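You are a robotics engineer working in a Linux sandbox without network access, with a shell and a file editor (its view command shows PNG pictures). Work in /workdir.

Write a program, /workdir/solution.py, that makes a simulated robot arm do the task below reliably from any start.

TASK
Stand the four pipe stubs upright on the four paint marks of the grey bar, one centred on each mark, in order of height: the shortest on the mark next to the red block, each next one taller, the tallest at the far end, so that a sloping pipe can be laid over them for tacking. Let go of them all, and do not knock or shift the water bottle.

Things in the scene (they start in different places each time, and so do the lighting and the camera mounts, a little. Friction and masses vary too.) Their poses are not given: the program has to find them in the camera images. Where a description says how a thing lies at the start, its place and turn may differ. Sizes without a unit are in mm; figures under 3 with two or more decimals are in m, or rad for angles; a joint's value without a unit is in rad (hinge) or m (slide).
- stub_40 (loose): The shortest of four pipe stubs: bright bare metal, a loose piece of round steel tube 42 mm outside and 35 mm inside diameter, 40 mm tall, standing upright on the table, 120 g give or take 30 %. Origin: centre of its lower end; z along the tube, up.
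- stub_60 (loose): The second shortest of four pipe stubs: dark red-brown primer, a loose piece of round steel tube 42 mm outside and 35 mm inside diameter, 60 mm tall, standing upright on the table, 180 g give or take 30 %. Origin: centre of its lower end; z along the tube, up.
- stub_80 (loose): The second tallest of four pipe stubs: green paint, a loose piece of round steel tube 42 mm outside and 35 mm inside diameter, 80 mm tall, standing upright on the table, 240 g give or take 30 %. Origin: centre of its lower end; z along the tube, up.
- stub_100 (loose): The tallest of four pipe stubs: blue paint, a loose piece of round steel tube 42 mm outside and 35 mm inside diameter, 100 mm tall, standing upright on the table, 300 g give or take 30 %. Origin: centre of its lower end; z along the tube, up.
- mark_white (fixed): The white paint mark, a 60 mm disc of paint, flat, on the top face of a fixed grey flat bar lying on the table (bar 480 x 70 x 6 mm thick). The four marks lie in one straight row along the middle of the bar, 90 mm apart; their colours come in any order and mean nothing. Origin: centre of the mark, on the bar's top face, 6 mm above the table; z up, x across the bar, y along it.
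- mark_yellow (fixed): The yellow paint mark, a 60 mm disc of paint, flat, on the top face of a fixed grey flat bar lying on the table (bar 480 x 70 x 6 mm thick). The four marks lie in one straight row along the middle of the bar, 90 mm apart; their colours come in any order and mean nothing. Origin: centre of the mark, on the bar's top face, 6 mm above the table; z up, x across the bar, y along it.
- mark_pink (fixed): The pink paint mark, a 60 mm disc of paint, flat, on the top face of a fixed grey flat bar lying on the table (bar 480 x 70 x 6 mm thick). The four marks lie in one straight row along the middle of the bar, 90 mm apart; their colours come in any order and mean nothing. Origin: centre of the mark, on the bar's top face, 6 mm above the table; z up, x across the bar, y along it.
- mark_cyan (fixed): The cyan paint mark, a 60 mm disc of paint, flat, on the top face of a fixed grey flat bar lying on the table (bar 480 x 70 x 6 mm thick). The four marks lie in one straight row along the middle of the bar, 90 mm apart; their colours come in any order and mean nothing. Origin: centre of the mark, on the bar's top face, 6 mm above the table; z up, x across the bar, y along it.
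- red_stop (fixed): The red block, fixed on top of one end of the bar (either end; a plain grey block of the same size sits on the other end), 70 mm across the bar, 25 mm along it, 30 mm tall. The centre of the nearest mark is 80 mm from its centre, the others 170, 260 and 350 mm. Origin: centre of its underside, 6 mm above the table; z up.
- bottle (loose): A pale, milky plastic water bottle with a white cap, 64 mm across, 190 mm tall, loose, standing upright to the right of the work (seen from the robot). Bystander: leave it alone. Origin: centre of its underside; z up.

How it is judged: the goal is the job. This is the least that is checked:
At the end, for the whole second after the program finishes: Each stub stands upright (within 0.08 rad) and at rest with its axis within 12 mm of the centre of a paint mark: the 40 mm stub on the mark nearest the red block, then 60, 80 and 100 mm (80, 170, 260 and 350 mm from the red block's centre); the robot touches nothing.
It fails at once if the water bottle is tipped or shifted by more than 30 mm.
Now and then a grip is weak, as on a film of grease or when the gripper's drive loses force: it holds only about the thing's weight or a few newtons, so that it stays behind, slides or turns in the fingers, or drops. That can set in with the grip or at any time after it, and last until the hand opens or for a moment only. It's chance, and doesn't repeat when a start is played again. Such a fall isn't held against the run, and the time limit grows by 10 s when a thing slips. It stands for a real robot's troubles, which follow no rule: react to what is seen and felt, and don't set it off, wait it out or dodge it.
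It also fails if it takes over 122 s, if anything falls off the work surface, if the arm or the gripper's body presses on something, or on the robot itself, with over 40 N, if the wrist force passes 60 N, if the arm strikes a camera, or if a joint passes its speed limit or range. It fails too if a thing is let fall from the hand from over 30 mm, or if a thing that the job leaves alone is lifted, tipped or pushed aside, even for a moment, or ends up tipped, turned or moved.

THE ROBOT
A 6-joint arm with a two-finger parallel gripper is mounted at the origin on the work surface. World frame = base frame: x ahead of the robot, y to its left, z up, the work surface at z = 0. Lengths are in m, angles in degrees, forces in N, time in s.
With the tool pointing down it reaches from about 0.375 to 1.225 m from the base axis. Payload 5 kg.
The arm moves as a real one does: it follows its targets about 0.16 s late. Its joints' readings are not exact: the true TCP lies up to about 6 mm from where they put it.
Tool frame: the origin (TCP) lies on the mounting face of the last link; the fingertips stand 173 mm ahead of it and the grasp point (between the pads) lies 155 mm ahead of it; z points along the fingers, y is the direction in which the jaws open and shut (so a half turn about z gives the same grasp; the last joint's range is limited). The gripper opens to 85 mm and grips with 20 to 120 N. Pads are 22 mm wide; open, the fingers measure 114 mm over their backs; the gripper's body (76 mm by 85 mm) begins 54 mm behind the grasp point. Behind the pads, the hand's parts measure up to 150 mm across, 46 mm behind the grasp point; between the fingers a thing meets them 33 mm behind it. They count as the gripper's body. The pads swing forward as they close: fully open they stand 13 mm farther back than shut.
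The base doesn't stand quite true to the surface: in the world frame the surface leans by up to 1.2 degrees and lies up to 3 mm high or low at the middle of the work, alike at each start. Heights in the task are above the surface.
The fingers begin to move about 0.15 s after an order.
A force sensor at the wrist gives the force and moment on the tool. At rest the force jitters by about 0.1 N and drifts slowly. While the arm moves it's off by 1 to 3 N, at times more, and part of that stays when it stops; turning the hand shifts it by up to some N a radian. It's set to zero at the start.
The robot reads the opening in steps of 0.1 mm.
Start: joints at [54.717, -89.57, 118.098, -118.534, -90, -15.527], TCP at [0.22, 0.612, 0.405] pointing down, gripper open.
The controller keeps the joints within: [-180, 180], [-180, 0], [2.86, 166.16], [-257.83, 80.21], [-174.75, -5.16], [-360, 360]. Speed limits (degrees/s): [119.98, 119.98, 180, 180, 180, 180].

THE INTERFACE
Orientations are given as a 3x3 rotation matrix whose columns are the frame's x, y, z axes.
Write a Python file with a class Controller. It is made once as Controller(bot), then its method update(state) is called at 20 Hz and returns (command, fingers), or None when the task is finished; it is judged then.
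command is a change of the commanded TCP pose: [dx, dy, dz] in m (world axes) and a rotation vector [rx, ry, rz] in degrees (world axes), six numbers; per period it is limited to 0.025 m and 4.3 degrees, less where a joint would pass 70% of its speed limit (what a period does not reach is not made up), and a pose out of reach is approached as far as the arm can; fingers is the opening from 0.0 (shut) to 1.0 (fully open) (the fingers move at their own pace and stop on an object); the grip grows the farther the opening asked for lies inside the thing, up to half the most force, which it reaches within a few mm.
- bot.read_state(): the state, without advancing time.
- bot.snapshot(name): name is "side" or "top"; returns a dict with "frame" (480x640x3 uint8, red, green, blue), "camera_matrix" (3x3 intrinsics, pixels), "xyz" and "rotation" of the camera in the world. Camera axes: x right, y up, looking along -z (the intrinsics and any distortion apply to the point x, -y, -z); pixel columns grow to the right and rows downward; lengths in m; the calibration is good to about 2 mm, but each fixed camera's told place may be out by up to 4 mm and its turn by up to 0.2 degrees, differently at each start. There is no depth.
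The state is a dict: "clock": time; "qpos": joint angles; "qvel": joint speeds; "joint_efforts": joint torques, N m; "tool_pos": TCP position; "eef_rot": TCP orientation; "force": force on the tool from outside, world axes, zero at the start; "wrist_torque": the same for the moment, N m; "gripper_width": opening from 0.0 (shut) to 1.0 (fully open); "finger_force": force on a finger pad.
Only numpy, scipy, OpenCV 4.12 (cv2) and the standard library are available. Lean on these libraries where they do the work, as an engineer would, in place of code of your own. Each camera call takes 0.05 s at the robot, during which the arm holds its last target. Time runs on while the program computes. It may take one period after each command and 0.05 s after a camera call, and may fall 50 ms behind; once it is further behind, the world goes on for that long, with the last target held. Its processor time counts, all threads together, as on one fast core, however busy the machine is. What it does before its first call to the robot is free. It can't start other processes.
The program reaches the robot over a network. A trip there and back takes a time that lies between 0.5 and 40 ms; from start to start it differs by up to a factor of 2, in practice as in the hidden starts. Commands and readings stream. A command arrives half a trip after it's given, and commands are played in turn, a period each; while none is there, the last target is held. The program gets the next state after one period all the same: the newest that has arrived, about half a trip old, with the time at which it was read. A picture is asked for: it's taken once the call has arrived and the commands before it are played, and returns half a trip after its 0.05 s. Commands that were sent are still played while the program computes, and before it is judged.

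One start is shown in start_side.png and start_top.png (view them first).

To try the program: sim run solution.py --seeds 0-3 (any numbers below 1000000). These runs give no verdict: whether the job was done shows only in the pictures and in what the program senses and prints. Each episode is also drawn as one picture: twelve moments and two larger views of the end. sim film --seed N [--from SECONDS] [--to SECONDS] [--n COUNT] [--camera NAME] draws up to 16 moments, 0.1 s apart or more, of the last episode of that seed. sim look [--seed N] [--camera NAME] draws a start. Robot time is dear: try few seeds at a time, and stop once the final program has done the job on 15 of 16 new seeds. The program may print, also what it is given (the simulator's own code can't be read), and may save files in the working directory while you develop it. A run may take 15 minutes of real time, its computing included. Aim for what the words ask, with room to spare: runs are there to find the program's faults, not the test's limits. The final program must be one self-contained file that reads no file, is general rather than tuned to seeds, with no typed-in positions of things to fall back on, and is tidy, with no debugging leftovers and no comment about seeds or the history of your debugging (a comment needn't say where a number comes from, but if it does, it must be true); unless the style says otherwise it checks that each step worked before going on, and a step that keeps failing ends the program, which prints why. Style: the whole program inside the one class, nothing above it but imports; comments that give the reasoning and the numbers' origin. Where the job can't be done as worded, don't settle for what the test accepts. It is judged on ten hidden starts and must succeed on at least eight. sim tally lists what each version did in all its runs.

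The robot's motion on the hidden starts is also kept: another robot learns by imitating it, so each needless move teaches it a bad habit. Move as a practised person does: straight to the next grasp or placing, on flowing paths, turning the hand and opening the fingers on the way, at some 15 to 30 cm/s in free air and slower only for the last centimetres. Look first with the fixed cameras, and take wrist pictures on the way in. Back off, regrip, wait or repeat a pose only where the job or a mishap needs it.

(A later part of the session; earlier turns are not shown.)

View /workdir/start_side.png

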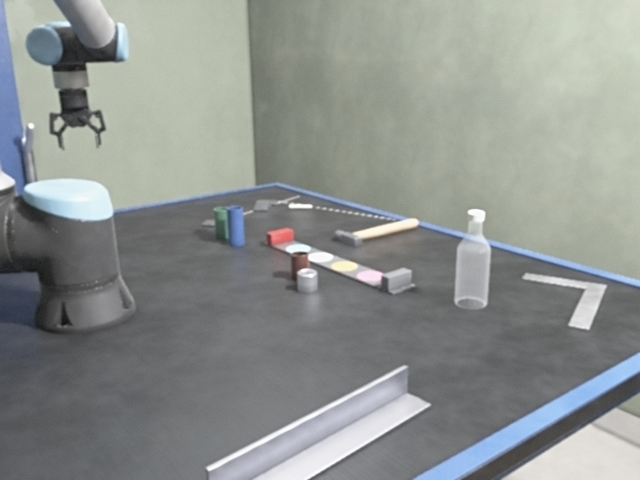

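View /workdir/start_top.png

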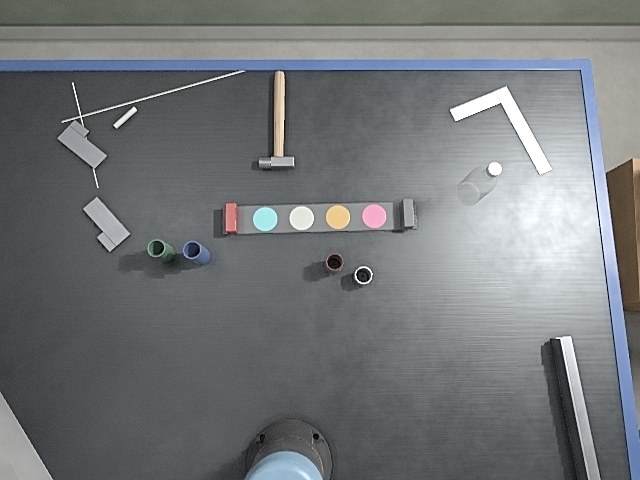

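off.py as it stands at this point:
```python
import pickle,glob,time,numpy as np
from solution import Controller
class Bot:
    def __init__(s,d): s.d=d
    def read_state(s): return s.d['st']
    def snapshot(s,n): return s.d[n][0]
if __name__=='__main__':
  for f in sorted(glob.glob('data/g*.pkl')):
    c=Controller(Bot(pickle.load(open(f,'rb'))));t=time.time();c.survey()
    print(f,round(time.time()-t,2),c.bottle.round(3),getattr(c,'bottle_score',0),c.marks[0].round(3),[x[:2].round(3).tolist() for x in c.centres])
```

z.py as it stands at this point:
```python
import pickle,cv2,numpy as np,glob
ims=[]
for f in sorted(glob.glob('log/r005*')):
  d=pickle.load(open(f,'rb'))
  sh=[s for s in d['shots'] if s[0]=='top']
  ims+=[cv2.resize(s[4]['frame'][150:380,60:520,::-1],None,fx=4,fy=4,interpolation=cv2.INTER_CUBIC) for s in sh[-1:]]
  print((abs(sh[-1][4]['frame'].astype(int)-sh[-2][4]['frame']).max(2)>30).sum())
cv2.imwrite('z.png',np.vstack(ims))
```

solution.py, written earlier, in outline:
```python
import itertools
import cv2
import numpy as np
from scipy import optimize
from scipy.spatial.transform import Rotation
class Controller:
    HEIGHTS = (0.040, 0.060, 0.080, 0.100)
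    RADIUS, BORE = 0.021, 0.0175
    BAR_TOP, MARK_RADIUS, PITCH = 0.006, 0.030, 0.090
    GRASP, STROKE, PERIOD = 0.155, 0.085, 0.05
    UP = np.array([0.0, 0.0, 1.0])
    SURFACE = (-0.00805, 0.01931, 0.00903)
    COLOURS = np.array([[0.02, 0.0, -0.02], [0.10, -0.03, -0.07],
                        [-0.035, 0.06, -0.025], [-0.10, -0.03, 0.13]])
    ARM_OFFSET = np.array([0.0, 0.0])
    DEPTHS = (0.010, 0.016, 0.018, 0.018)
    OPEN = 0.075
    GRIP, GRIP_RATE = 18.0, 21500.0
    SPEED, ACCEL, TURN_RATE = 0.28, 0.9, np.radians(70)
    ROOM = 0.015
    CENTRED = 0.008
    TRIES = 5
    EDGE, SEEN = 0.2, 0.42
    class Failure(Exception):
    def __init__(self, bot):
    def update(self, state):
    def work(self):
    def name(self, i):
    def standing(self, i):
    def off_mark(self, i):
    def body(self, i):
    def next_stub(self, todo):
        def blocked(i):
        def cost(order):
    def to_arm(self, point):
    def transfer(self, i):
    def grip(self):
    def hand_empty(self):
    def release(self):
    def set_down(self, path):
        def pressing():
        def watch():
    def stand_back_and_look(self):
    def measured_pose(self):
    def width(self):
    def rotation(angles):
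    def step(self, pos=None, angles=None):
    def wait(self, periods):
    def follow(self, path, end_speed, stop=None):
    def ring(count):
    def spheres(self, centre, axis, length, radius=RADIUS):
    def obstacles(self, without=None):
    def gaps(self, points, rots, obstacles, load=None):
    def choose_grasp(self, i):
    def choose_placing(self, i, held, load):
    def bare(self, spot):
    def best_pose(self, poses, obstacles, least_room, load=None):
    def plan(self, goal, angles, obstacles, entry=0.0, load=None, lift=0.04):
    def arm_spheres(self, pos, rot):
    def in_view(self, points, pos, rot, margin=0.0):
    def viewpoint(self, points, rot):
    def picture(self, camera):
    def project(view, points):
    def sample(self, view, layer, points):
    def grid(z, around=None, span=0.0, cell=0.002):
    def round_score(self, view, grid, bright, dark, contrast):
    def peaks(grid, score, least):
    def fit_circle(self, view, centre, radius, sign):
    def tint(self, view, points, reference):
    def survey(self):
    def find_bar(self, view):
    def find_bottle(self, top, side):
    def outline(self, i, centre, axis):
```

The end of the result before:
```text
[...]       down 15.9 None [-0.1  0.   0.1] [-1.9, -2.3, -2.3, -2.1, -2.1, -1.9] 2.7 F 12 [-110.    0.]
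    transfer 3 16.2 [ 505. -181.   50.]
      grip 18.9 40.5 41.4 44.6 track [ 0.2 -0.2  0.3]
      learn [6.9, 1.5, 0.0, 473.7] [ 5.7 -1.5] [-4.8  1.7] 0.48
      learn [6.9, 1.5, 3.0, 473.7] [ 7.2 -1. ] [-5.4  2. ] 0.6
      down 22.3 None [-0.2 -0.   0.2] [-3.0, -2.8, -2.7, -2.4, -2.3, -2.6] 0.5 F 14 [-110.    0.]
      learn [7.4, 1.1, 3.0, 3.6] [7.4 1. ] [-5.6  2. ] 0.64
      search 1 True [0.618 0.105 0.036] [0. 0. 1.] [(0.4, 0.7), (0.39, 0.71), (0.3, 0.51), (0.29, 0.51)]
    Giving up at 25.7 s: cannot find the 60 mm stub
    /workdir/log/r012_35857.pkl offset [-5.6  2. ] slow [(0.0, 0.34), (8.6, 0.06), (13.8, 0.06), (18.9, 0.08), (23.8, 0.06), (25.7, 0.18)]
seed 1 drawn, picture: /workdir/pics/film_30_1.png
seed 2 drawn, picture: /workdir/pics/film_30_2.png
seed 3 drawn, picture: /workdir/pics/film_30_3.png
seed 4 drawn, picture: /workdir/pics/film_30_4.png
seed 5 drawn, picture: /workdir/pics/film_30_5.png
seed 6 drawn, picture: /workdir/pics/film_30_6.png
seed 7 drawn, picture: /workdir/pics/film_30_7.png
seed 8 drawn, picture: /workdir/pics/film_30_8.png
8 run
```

```bash
cd /workdir; cat > z.py <<'E'
import pickle,cv2,numpy as np,glob
from solution import Controller
from off import Bot
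ims=[];tr=[];fa=[]
fs=['log/r004.pkl']+sorted(glob.glob('log/r00[7-9]*')+glob.glob('log/r01*'))
for E in (.2,.12,.07,.04):
 Controller.EDGE=E;tr=[];fa=[]
 for f in fs:
  d=pickle.load(open(f,'rb'));S=d['shots']
  c=Controller(Bot({'st':S[0][1],'top':[S[0][4]],'side':[S[1][4]]}));Controller.SEEN=0;c.survey()
  c.bot.d['top']=[S[-1][4]];c.pos,c.rot=S[-1][2:4];v=c.picture('top')
  for i in range(4):
    p=c.marks[i]+c.HEIGHTS[i]/2*c.UP
    if c.in_view(c.outline(i,p,c.UP)[0],c.pos,c.rot).all(): tr.append(c.fit_standing(v,i,p,.014)[0])
    fa.append(c.fit_standing(c.first_view,i,p,.014)[0])
  if E==.2:
    u=c.project(v,c.marks.mean(0)).astype(int)
    ims.append(cv2.resize(S[-1][4]['frame'][u[1]-42:u[1]+30,u[0]-80:u[0]+80,::-1],None,fx=4,fy=4,interpolation=cv2.INTER_CUBIC))
 print(E,np.sort(tr)[:6].round(2),np.median(tr).round(2),np.sort(fa)[-4:].round(2))
cv2.imwrite('z.png',np.vstack([np.hstack(ims[i:i+3]) for i in (0,3,6)]))
E
python3 z.py
```

View /workdir/z.png

```text
0.2 [0.37 0.4  0.45 0.49 0.52 0.52] 0.62 [0.32 0.33 0.33 0.34]
0.12 [0.4  0.44 0.53 0.53 0.57 0.57] 0.69 [0.38 0.39 0.39 0.4 ]
0.07 [0.41 0.46 0.55 0.59 0.6  0.6 ] 0.73 [0.44 0.45 0.45 0.46]
0.04 [0.42 0.48 0.56 0.61 0.62 0.63] 0.75 [0.5  0.51 0.51 0.51]
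```

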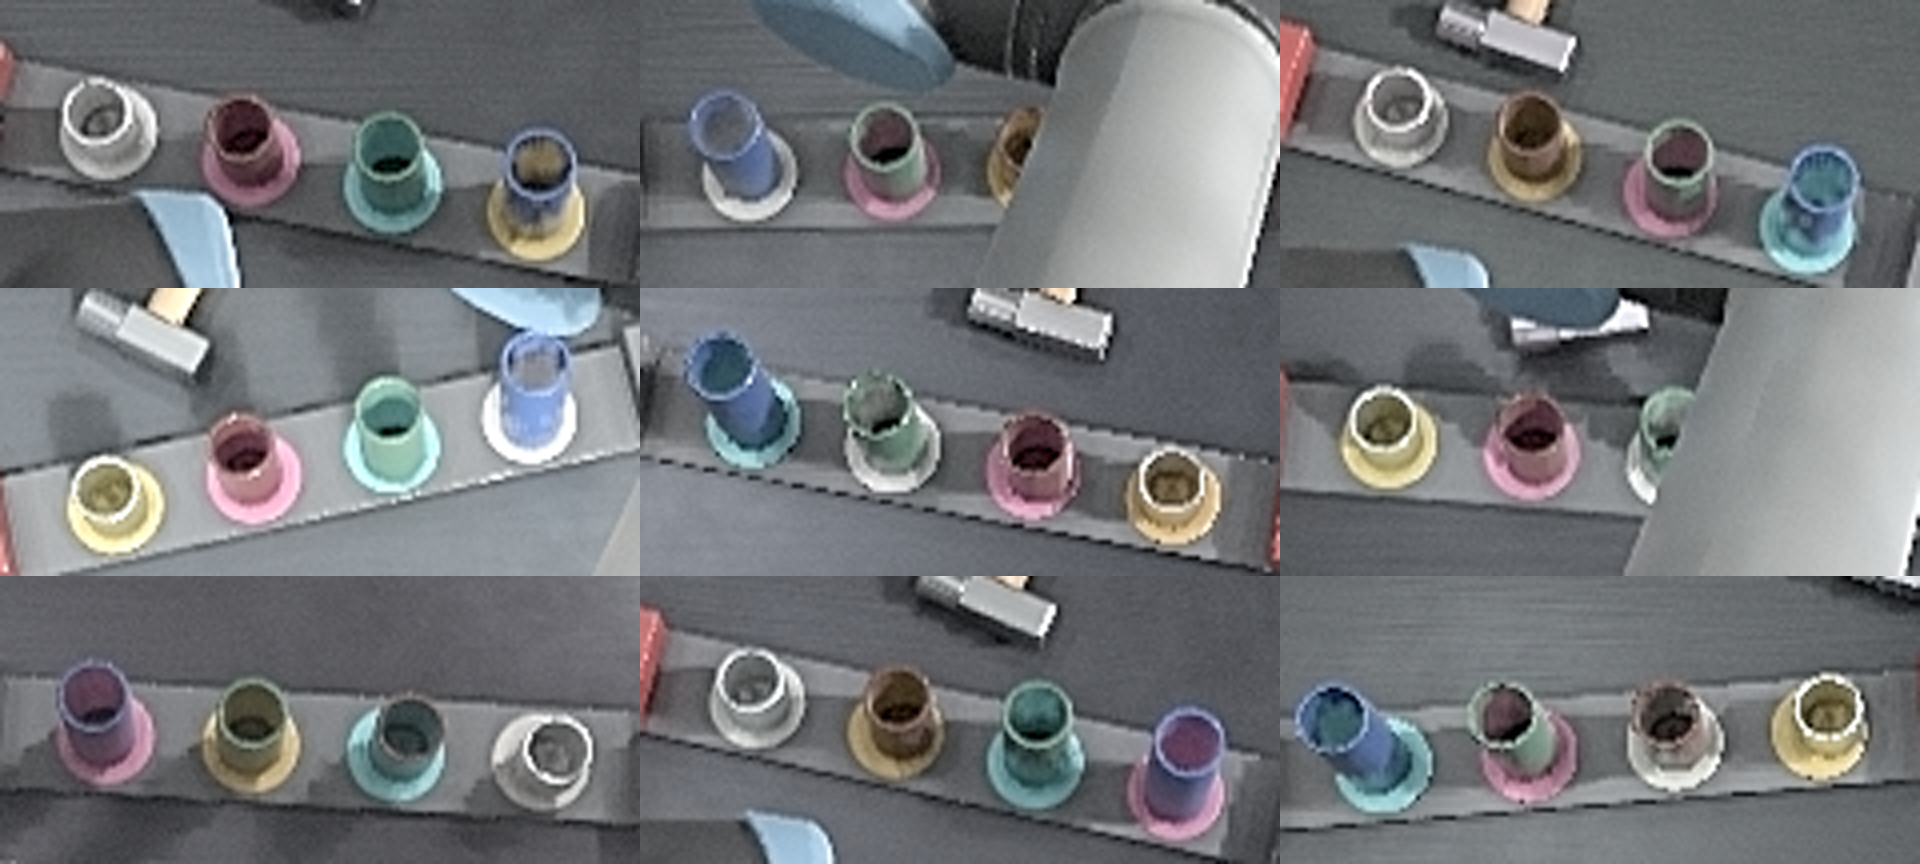

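```bash
cd /workdir; cat > z.py <<'E'
import pickle,cv2,numpy as np,glob
from solution import Controller
from off import Bot
fs=['log/r004.pkl']+sorted(glob.glob('log/r00[7-9]*')+glob.glob('log/r01*'))
Controller.SEEN=0
def edges(rgb,pre,post,E,add):
    logs=cv2.log(rgb+add)
    if pre: logs=cv2.GaussianBlur(logs,(0,0),pre)
    du,dv=(cv2.Scharr(logs,-1,*o,scale=1/32) for o in((1,0),(0,1)))
    e=np.dstack([(du*du-dv*dv).sum(2),(2*du*dv).sum(2)])
    if post: e=cv2.GaussianBlur(e,(0,0),post)
    s=np.linalg.norm(e,axis=2,keepdims=True);return (e/np.sqrt(s*(s+E*E)+1e-12)).astype(np.float32)
C=[]
for f in fs:
  d=pickle.load(open(f,'rb'));S=d['shots']
  c=Controller(Bot({'st':S[0][1],'top':[S[0][4]],'side':[S[1][4]]}));c.survey()
  c.bot.d['top']=[S[2][4]];v0=c.picture('top');p0=S[2][2:4]
  c.bot.d['top']=[S[-1][4]];c.pos,c.rot=S[-1][2:4];v=c.picture('top');C.append((c,v,v0,p0))
for par in[(0,0,.2,30),(0,0,.12,30),(0,.7,.12,30),(.6,0,.1,30),(.6,.7,.1,30),(.9,0,.07,30)]:
 for sub in(0,1):
  tr=[];fa=[];P=[]
  for c,v,v0,p0 in C:
   bg=edges(c.first_view['rgb'],*par)
   for w in(v,v0):
    e=edges(w['rgb'],*par)
    if sub: e=e*(1-np.clip((e*bg).sum(2,keepdims=True)/((e*e).sum(2,keepdims=True)+1e-3),0,1))
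    w['edges']=e.astype(np.float32)
   for i in range(4):
    p=c.marks[i]+c.HEIGHTS[i]/2*c.UP
    if c.in_view(c.outline(i,p,c.UP)[0],c.pos,c.rot).all(): r=c.fit_standing(v,i,p,.014);tr.append(r[0]);P.append(r[1])
    if c.in_view(c.outline(i,p,c.UP)[0],*p0,.02).all():fa.append(c.fit_standing(v0,i,p,.014)[0])
  if par==(0,0,.2,30) and not sub:P0=np.array(P)
  print(par,sub,np.sort(tr)[:6].round(2),np.median(tr).round(2),np.sort(fa)[-4:].round(2),'shift',(np.sort(np.linalg.norm(P-P0,axis=1))[-4:]*1e3).round(1))
E
python3 z.py
cat > cap.py <<'E'
import pickle,cv2,numpy as np,glob
from solution import Controller
from off import Bot
from scipy import optimize
np.set_printoptions(suppress=True,linewidth=200)
Controller.SEEN=0
fs=['log/r004.pkl']+sorted(glob.glob('log/r00[7-9]*')+glob.glob('log/r01*'))
R=[]
for n,f in enumerate(fs):
  d=pickle.load(open(f,'rb'));S=d['shots']
  c=Controller(Bot({'st':S[0][1],'top':[S[0][4]],'side':[S[1][4]]}));c.survey()
  for s in S[2:]:
    if s[1]['gripper_width']>.6: continue
    c.bot.d['top']=[s[4]];v=c.picture('top');pos=s[2]
    cen=pos+[0,0,.155+.162]
    v['blue']=v['rgb'][...,2]
    rays=c.ring(72);rr=np.arange(.028,.062,.00025)
    pr=c.sample(v,'blue',cen+rays[:,None]*rr[:,None])
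    e=rr[4:-4][np.argmax(pr[:,:-8]-pr[:,8:],1)]
    away=(cen-c.eye)*[1,1,0];ang=np.linalg.norm(away)/(c.eye[2]-cen[2]);away/=np.linalg.norm(away)
    m=rays@away>-.05
    pts=rays[m,:2]*e[m,None]
    x=optimize.least_squares(lambda x:np.linalg.norm(pts-x,axis=1)-.0415,[0,0],loss='cauchy',f_scale=.0007)
    y=optimize.least_squares(lambda x:np.linalg.norm(pts-x[:2],axis=1)-x[2],[0,0,.042],loss='cauchy',f_scale=.0007)
    print(n,pos[:2].round(2),round(ang,2),(-x.x*1e3).round(1),np.mean(abs(x.fun)<.0012).round(2),(y.x[2]*1e3).round(1))
    R.append((n,pos,-x.x,away*ang,c.eye))
  print('  learned',(np.linalg.lstsq(np.vstack([r[0] for r in d['rows']]),np.concatenate([r[1] for r in d['rows']]))[0]*1e3).round(1))
E
python3 cap.py
```

```text
(0, 0, 0.2, 30) 0 [0.37 0.4  0.45 0.49 0.52 0.52] 0.62 [0.32 0.33 0.33 0.34] shift [0. 0. 0. 0.]
(0, 0, 0.2, 30) 1 [0.35 0.38 0.43 0.45 0.45 0.46] 0.53 [0.02 0.02 0.02 0.03] shift [0.5 0.7 1.1 1.6]
(0, 0, 0.12, 30) 0 [0.4  0.44 0.53 0.53 0.57 0.57] 0.69 [0.39 0.39 0.39 0.39] shift [0.5 0.7 2.5 6. ]
(0, 0, 0.12, 30) 1 [0.38 0.4  0.44 0.46 0.46 0.46] 0.56 [0.03 0.03 0.03 0.04] shift [1.1 1.4 1.6 3.6]
(0, 0.7, 0.12, 30) 0 [0.57 0.64 0.71 0.74 0.77 0.78] 0.83 [0.42 0.43 0.43 0.44] shift [2.  2.1 2.7 5.9]
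(0, 0.7, 0.12, 30) 1 [0.52 0.54 0.56 0.56 0.57 0.57] 0.65 [0.02 0.02 0.02 0.04] shift [2.  2.2 2.2 2.8]
(0.6, 0, 0.1, 30) 0 [0.4  0.52 0.52 0.56 0.58 0.61] 0.69 [0.4  0.4  0.41 0.41] shift [1.1 1.6 1.8 3.5]
(0.6, 0, 0.1, 30) 1 [0.39 0.44 0.44 0.47 0.47 0.47] 0.55 [0.02 0.02 0.02 0.03] shift [1.6 2.  2.  2.9]
(0.6, 0.7, 0.1, 30) 0 [0.53 0.59 0.73 0.74 0.75 0.76] 0.81 [0.43 0.44 0.44 0.45] shift [2.1 2.1 2.5 2.7]
(0.6, 0.7, 0.1, 30) 1 [0.48 0.52 0.53 0.54 0.54 0.55] 0.64 [0.01 0.02 0.02 0.04] shift [2.1 2.1 2.7 2.7]
(0.9, 0, 0.07, 30) 0 [0.39 0.49 0.53 0.62 0.62 0.63] 0.68 [0.44 0.44 0.44 0.45] shift [2.2 2.2 2.5 5.2]
(0.9, 0, 0.07, 30) 1 [0.37 0.42 0.46 0.46 0.46 0.47] 0.54 [0.02 0.02 0.02 0.03] shift [2.9 3.5 4.5 4.6]
0 [0.43 0.25] 0.43 [-0.8 -0.9] 0.41 46.0
0 [ 0.42 -0.39] 0.47 [ 0.6 -1.6] 0.68 37.7
0 [ 0.61 -0.01] 0.42 [-5.8  3.1] 0.46 46.2
0 [ 0.5  -0.07] 0.27 [-4.4  4.1] 0.61 46.1
0 [0.53 0.15] 0.39 [-7.   2.1] 0.46 46.0
  learned [-7.1  2.9]
1 [0.4  0.37] 0.52 [-0.6  0.9] 0.68 45.5
1 [ 0.49 -0.33] 0.41 [0.5 6.8] 0.73 44.6
1 [ 0.47 -0.04] 0.22 [-1.4  6.6] 0.73 41.5
1 [0.41 0.07] 0.21 [ 3. -0.] 0.32 47.4
  learned [-5.3  1.9]
2 [0.45 0.26] 0.46 [-0.5  1.1] 0.34 45.6
2 [ 0.47 -0.09] 0.25 [4.3 6.2] 0.58 42.0
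2 [ 0.46 -0.25] 0.31 [4.7 4.9] 0.76 43.9
2 [0.43 0.1 ] 0.27 [1.9 1.2] 0.57 45.7
  learned [-1.6  0.6]
3 [0.46 0.18] 0.36 [0.6 0.8] 0.42 46.4
3 [0.47 0.04] 0.26 [ 1.  -3.4] 0.66 42.6
3 [ 0.58 -0.03] 0.38 [ 2.3 -3.4] 0.65 44.9
3 [ 0.32 -0.27] 0.27 [ 7.8 -2.7] 0.78 41.6
3 [ 0.57 -0.03] 0.38 [ 2.3 -3.4] 0.68 45.1
  learned [ 0.5 -2.1]
4 [0.36 0.28] 0.4 [-3.6 -2.4] 0.57 45.4
4 [0.49 0.16] 0.34 [-4.5  3.8] 0.68 43.3
4 [ 0.51 -0.29] 0.4 [-3.   5.6] 0.65 45.0
4 [0.5  0.03] 0.28 [-5.7  4.9] 0.57 42.9
4 [0.67 0.22] 0.59 [-7.2  1.3] 0.54 46.1
  learned [-8.8  2.5]
5 [0.51 0.2 ] 0.43 [-0.6  1.1] 0.66 45.3
5 [ 0.54 -0.32] 0.48 [3.6 3.5] 0.46 45.5
5 [ 0.45 -0.07] 0.2 [1.  4.1] 0.49 46.3
5 [0.47 0.03] 0.25 [0.1 0.6] 0.65 45.7
  learned [-3.4  1.2]
6 [0.52 0.37] 0.59 [2.4 0.9] 0.68 45.5
6 [ 0.4  -0.28] 0.29 [2.5 5. ] 0.54 45.4
6 [ 0.41 -0.19] 0.2 [0.1 3.7] 0.51 46.5
6 [0.49 0.19] 0.38 [0.3 2. ] 0.59 45.8
6 [ 0.4  -0.27] 0.29 [2.9 5.1] 0.55 45.6
  learned [-2.7  1. ]
7 [0.39 0.18] 0.33 [2.4 1.1] 0.68 45.6
7 [ 0.45 -0.1 ] 0.24 [1.9 5.6] 0.65 45.2
7 [ 0.51 -0.4 ] 0.52 [3.5 4.2] 0.86 41.4
7 [0.56 0.09] 0.4 [1.  6.3] 0.86 41.9
  learned [-2.4  3.5]
8 [0.35 0.26] 0.36 [-0.4 -0.1] 0.62 46.0
8 [ 0.43 -0.06] 0.16 [-1.8  6. ] 0.65 46.0
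8 [0.48 0.07] 0.25 [-0.5  6.6] 0.49 43.1
8 [ 0.5  -0.18] 0.3 [-0.4  6.5] 0.57 45.5
  learned [-5.6  2. ]
```

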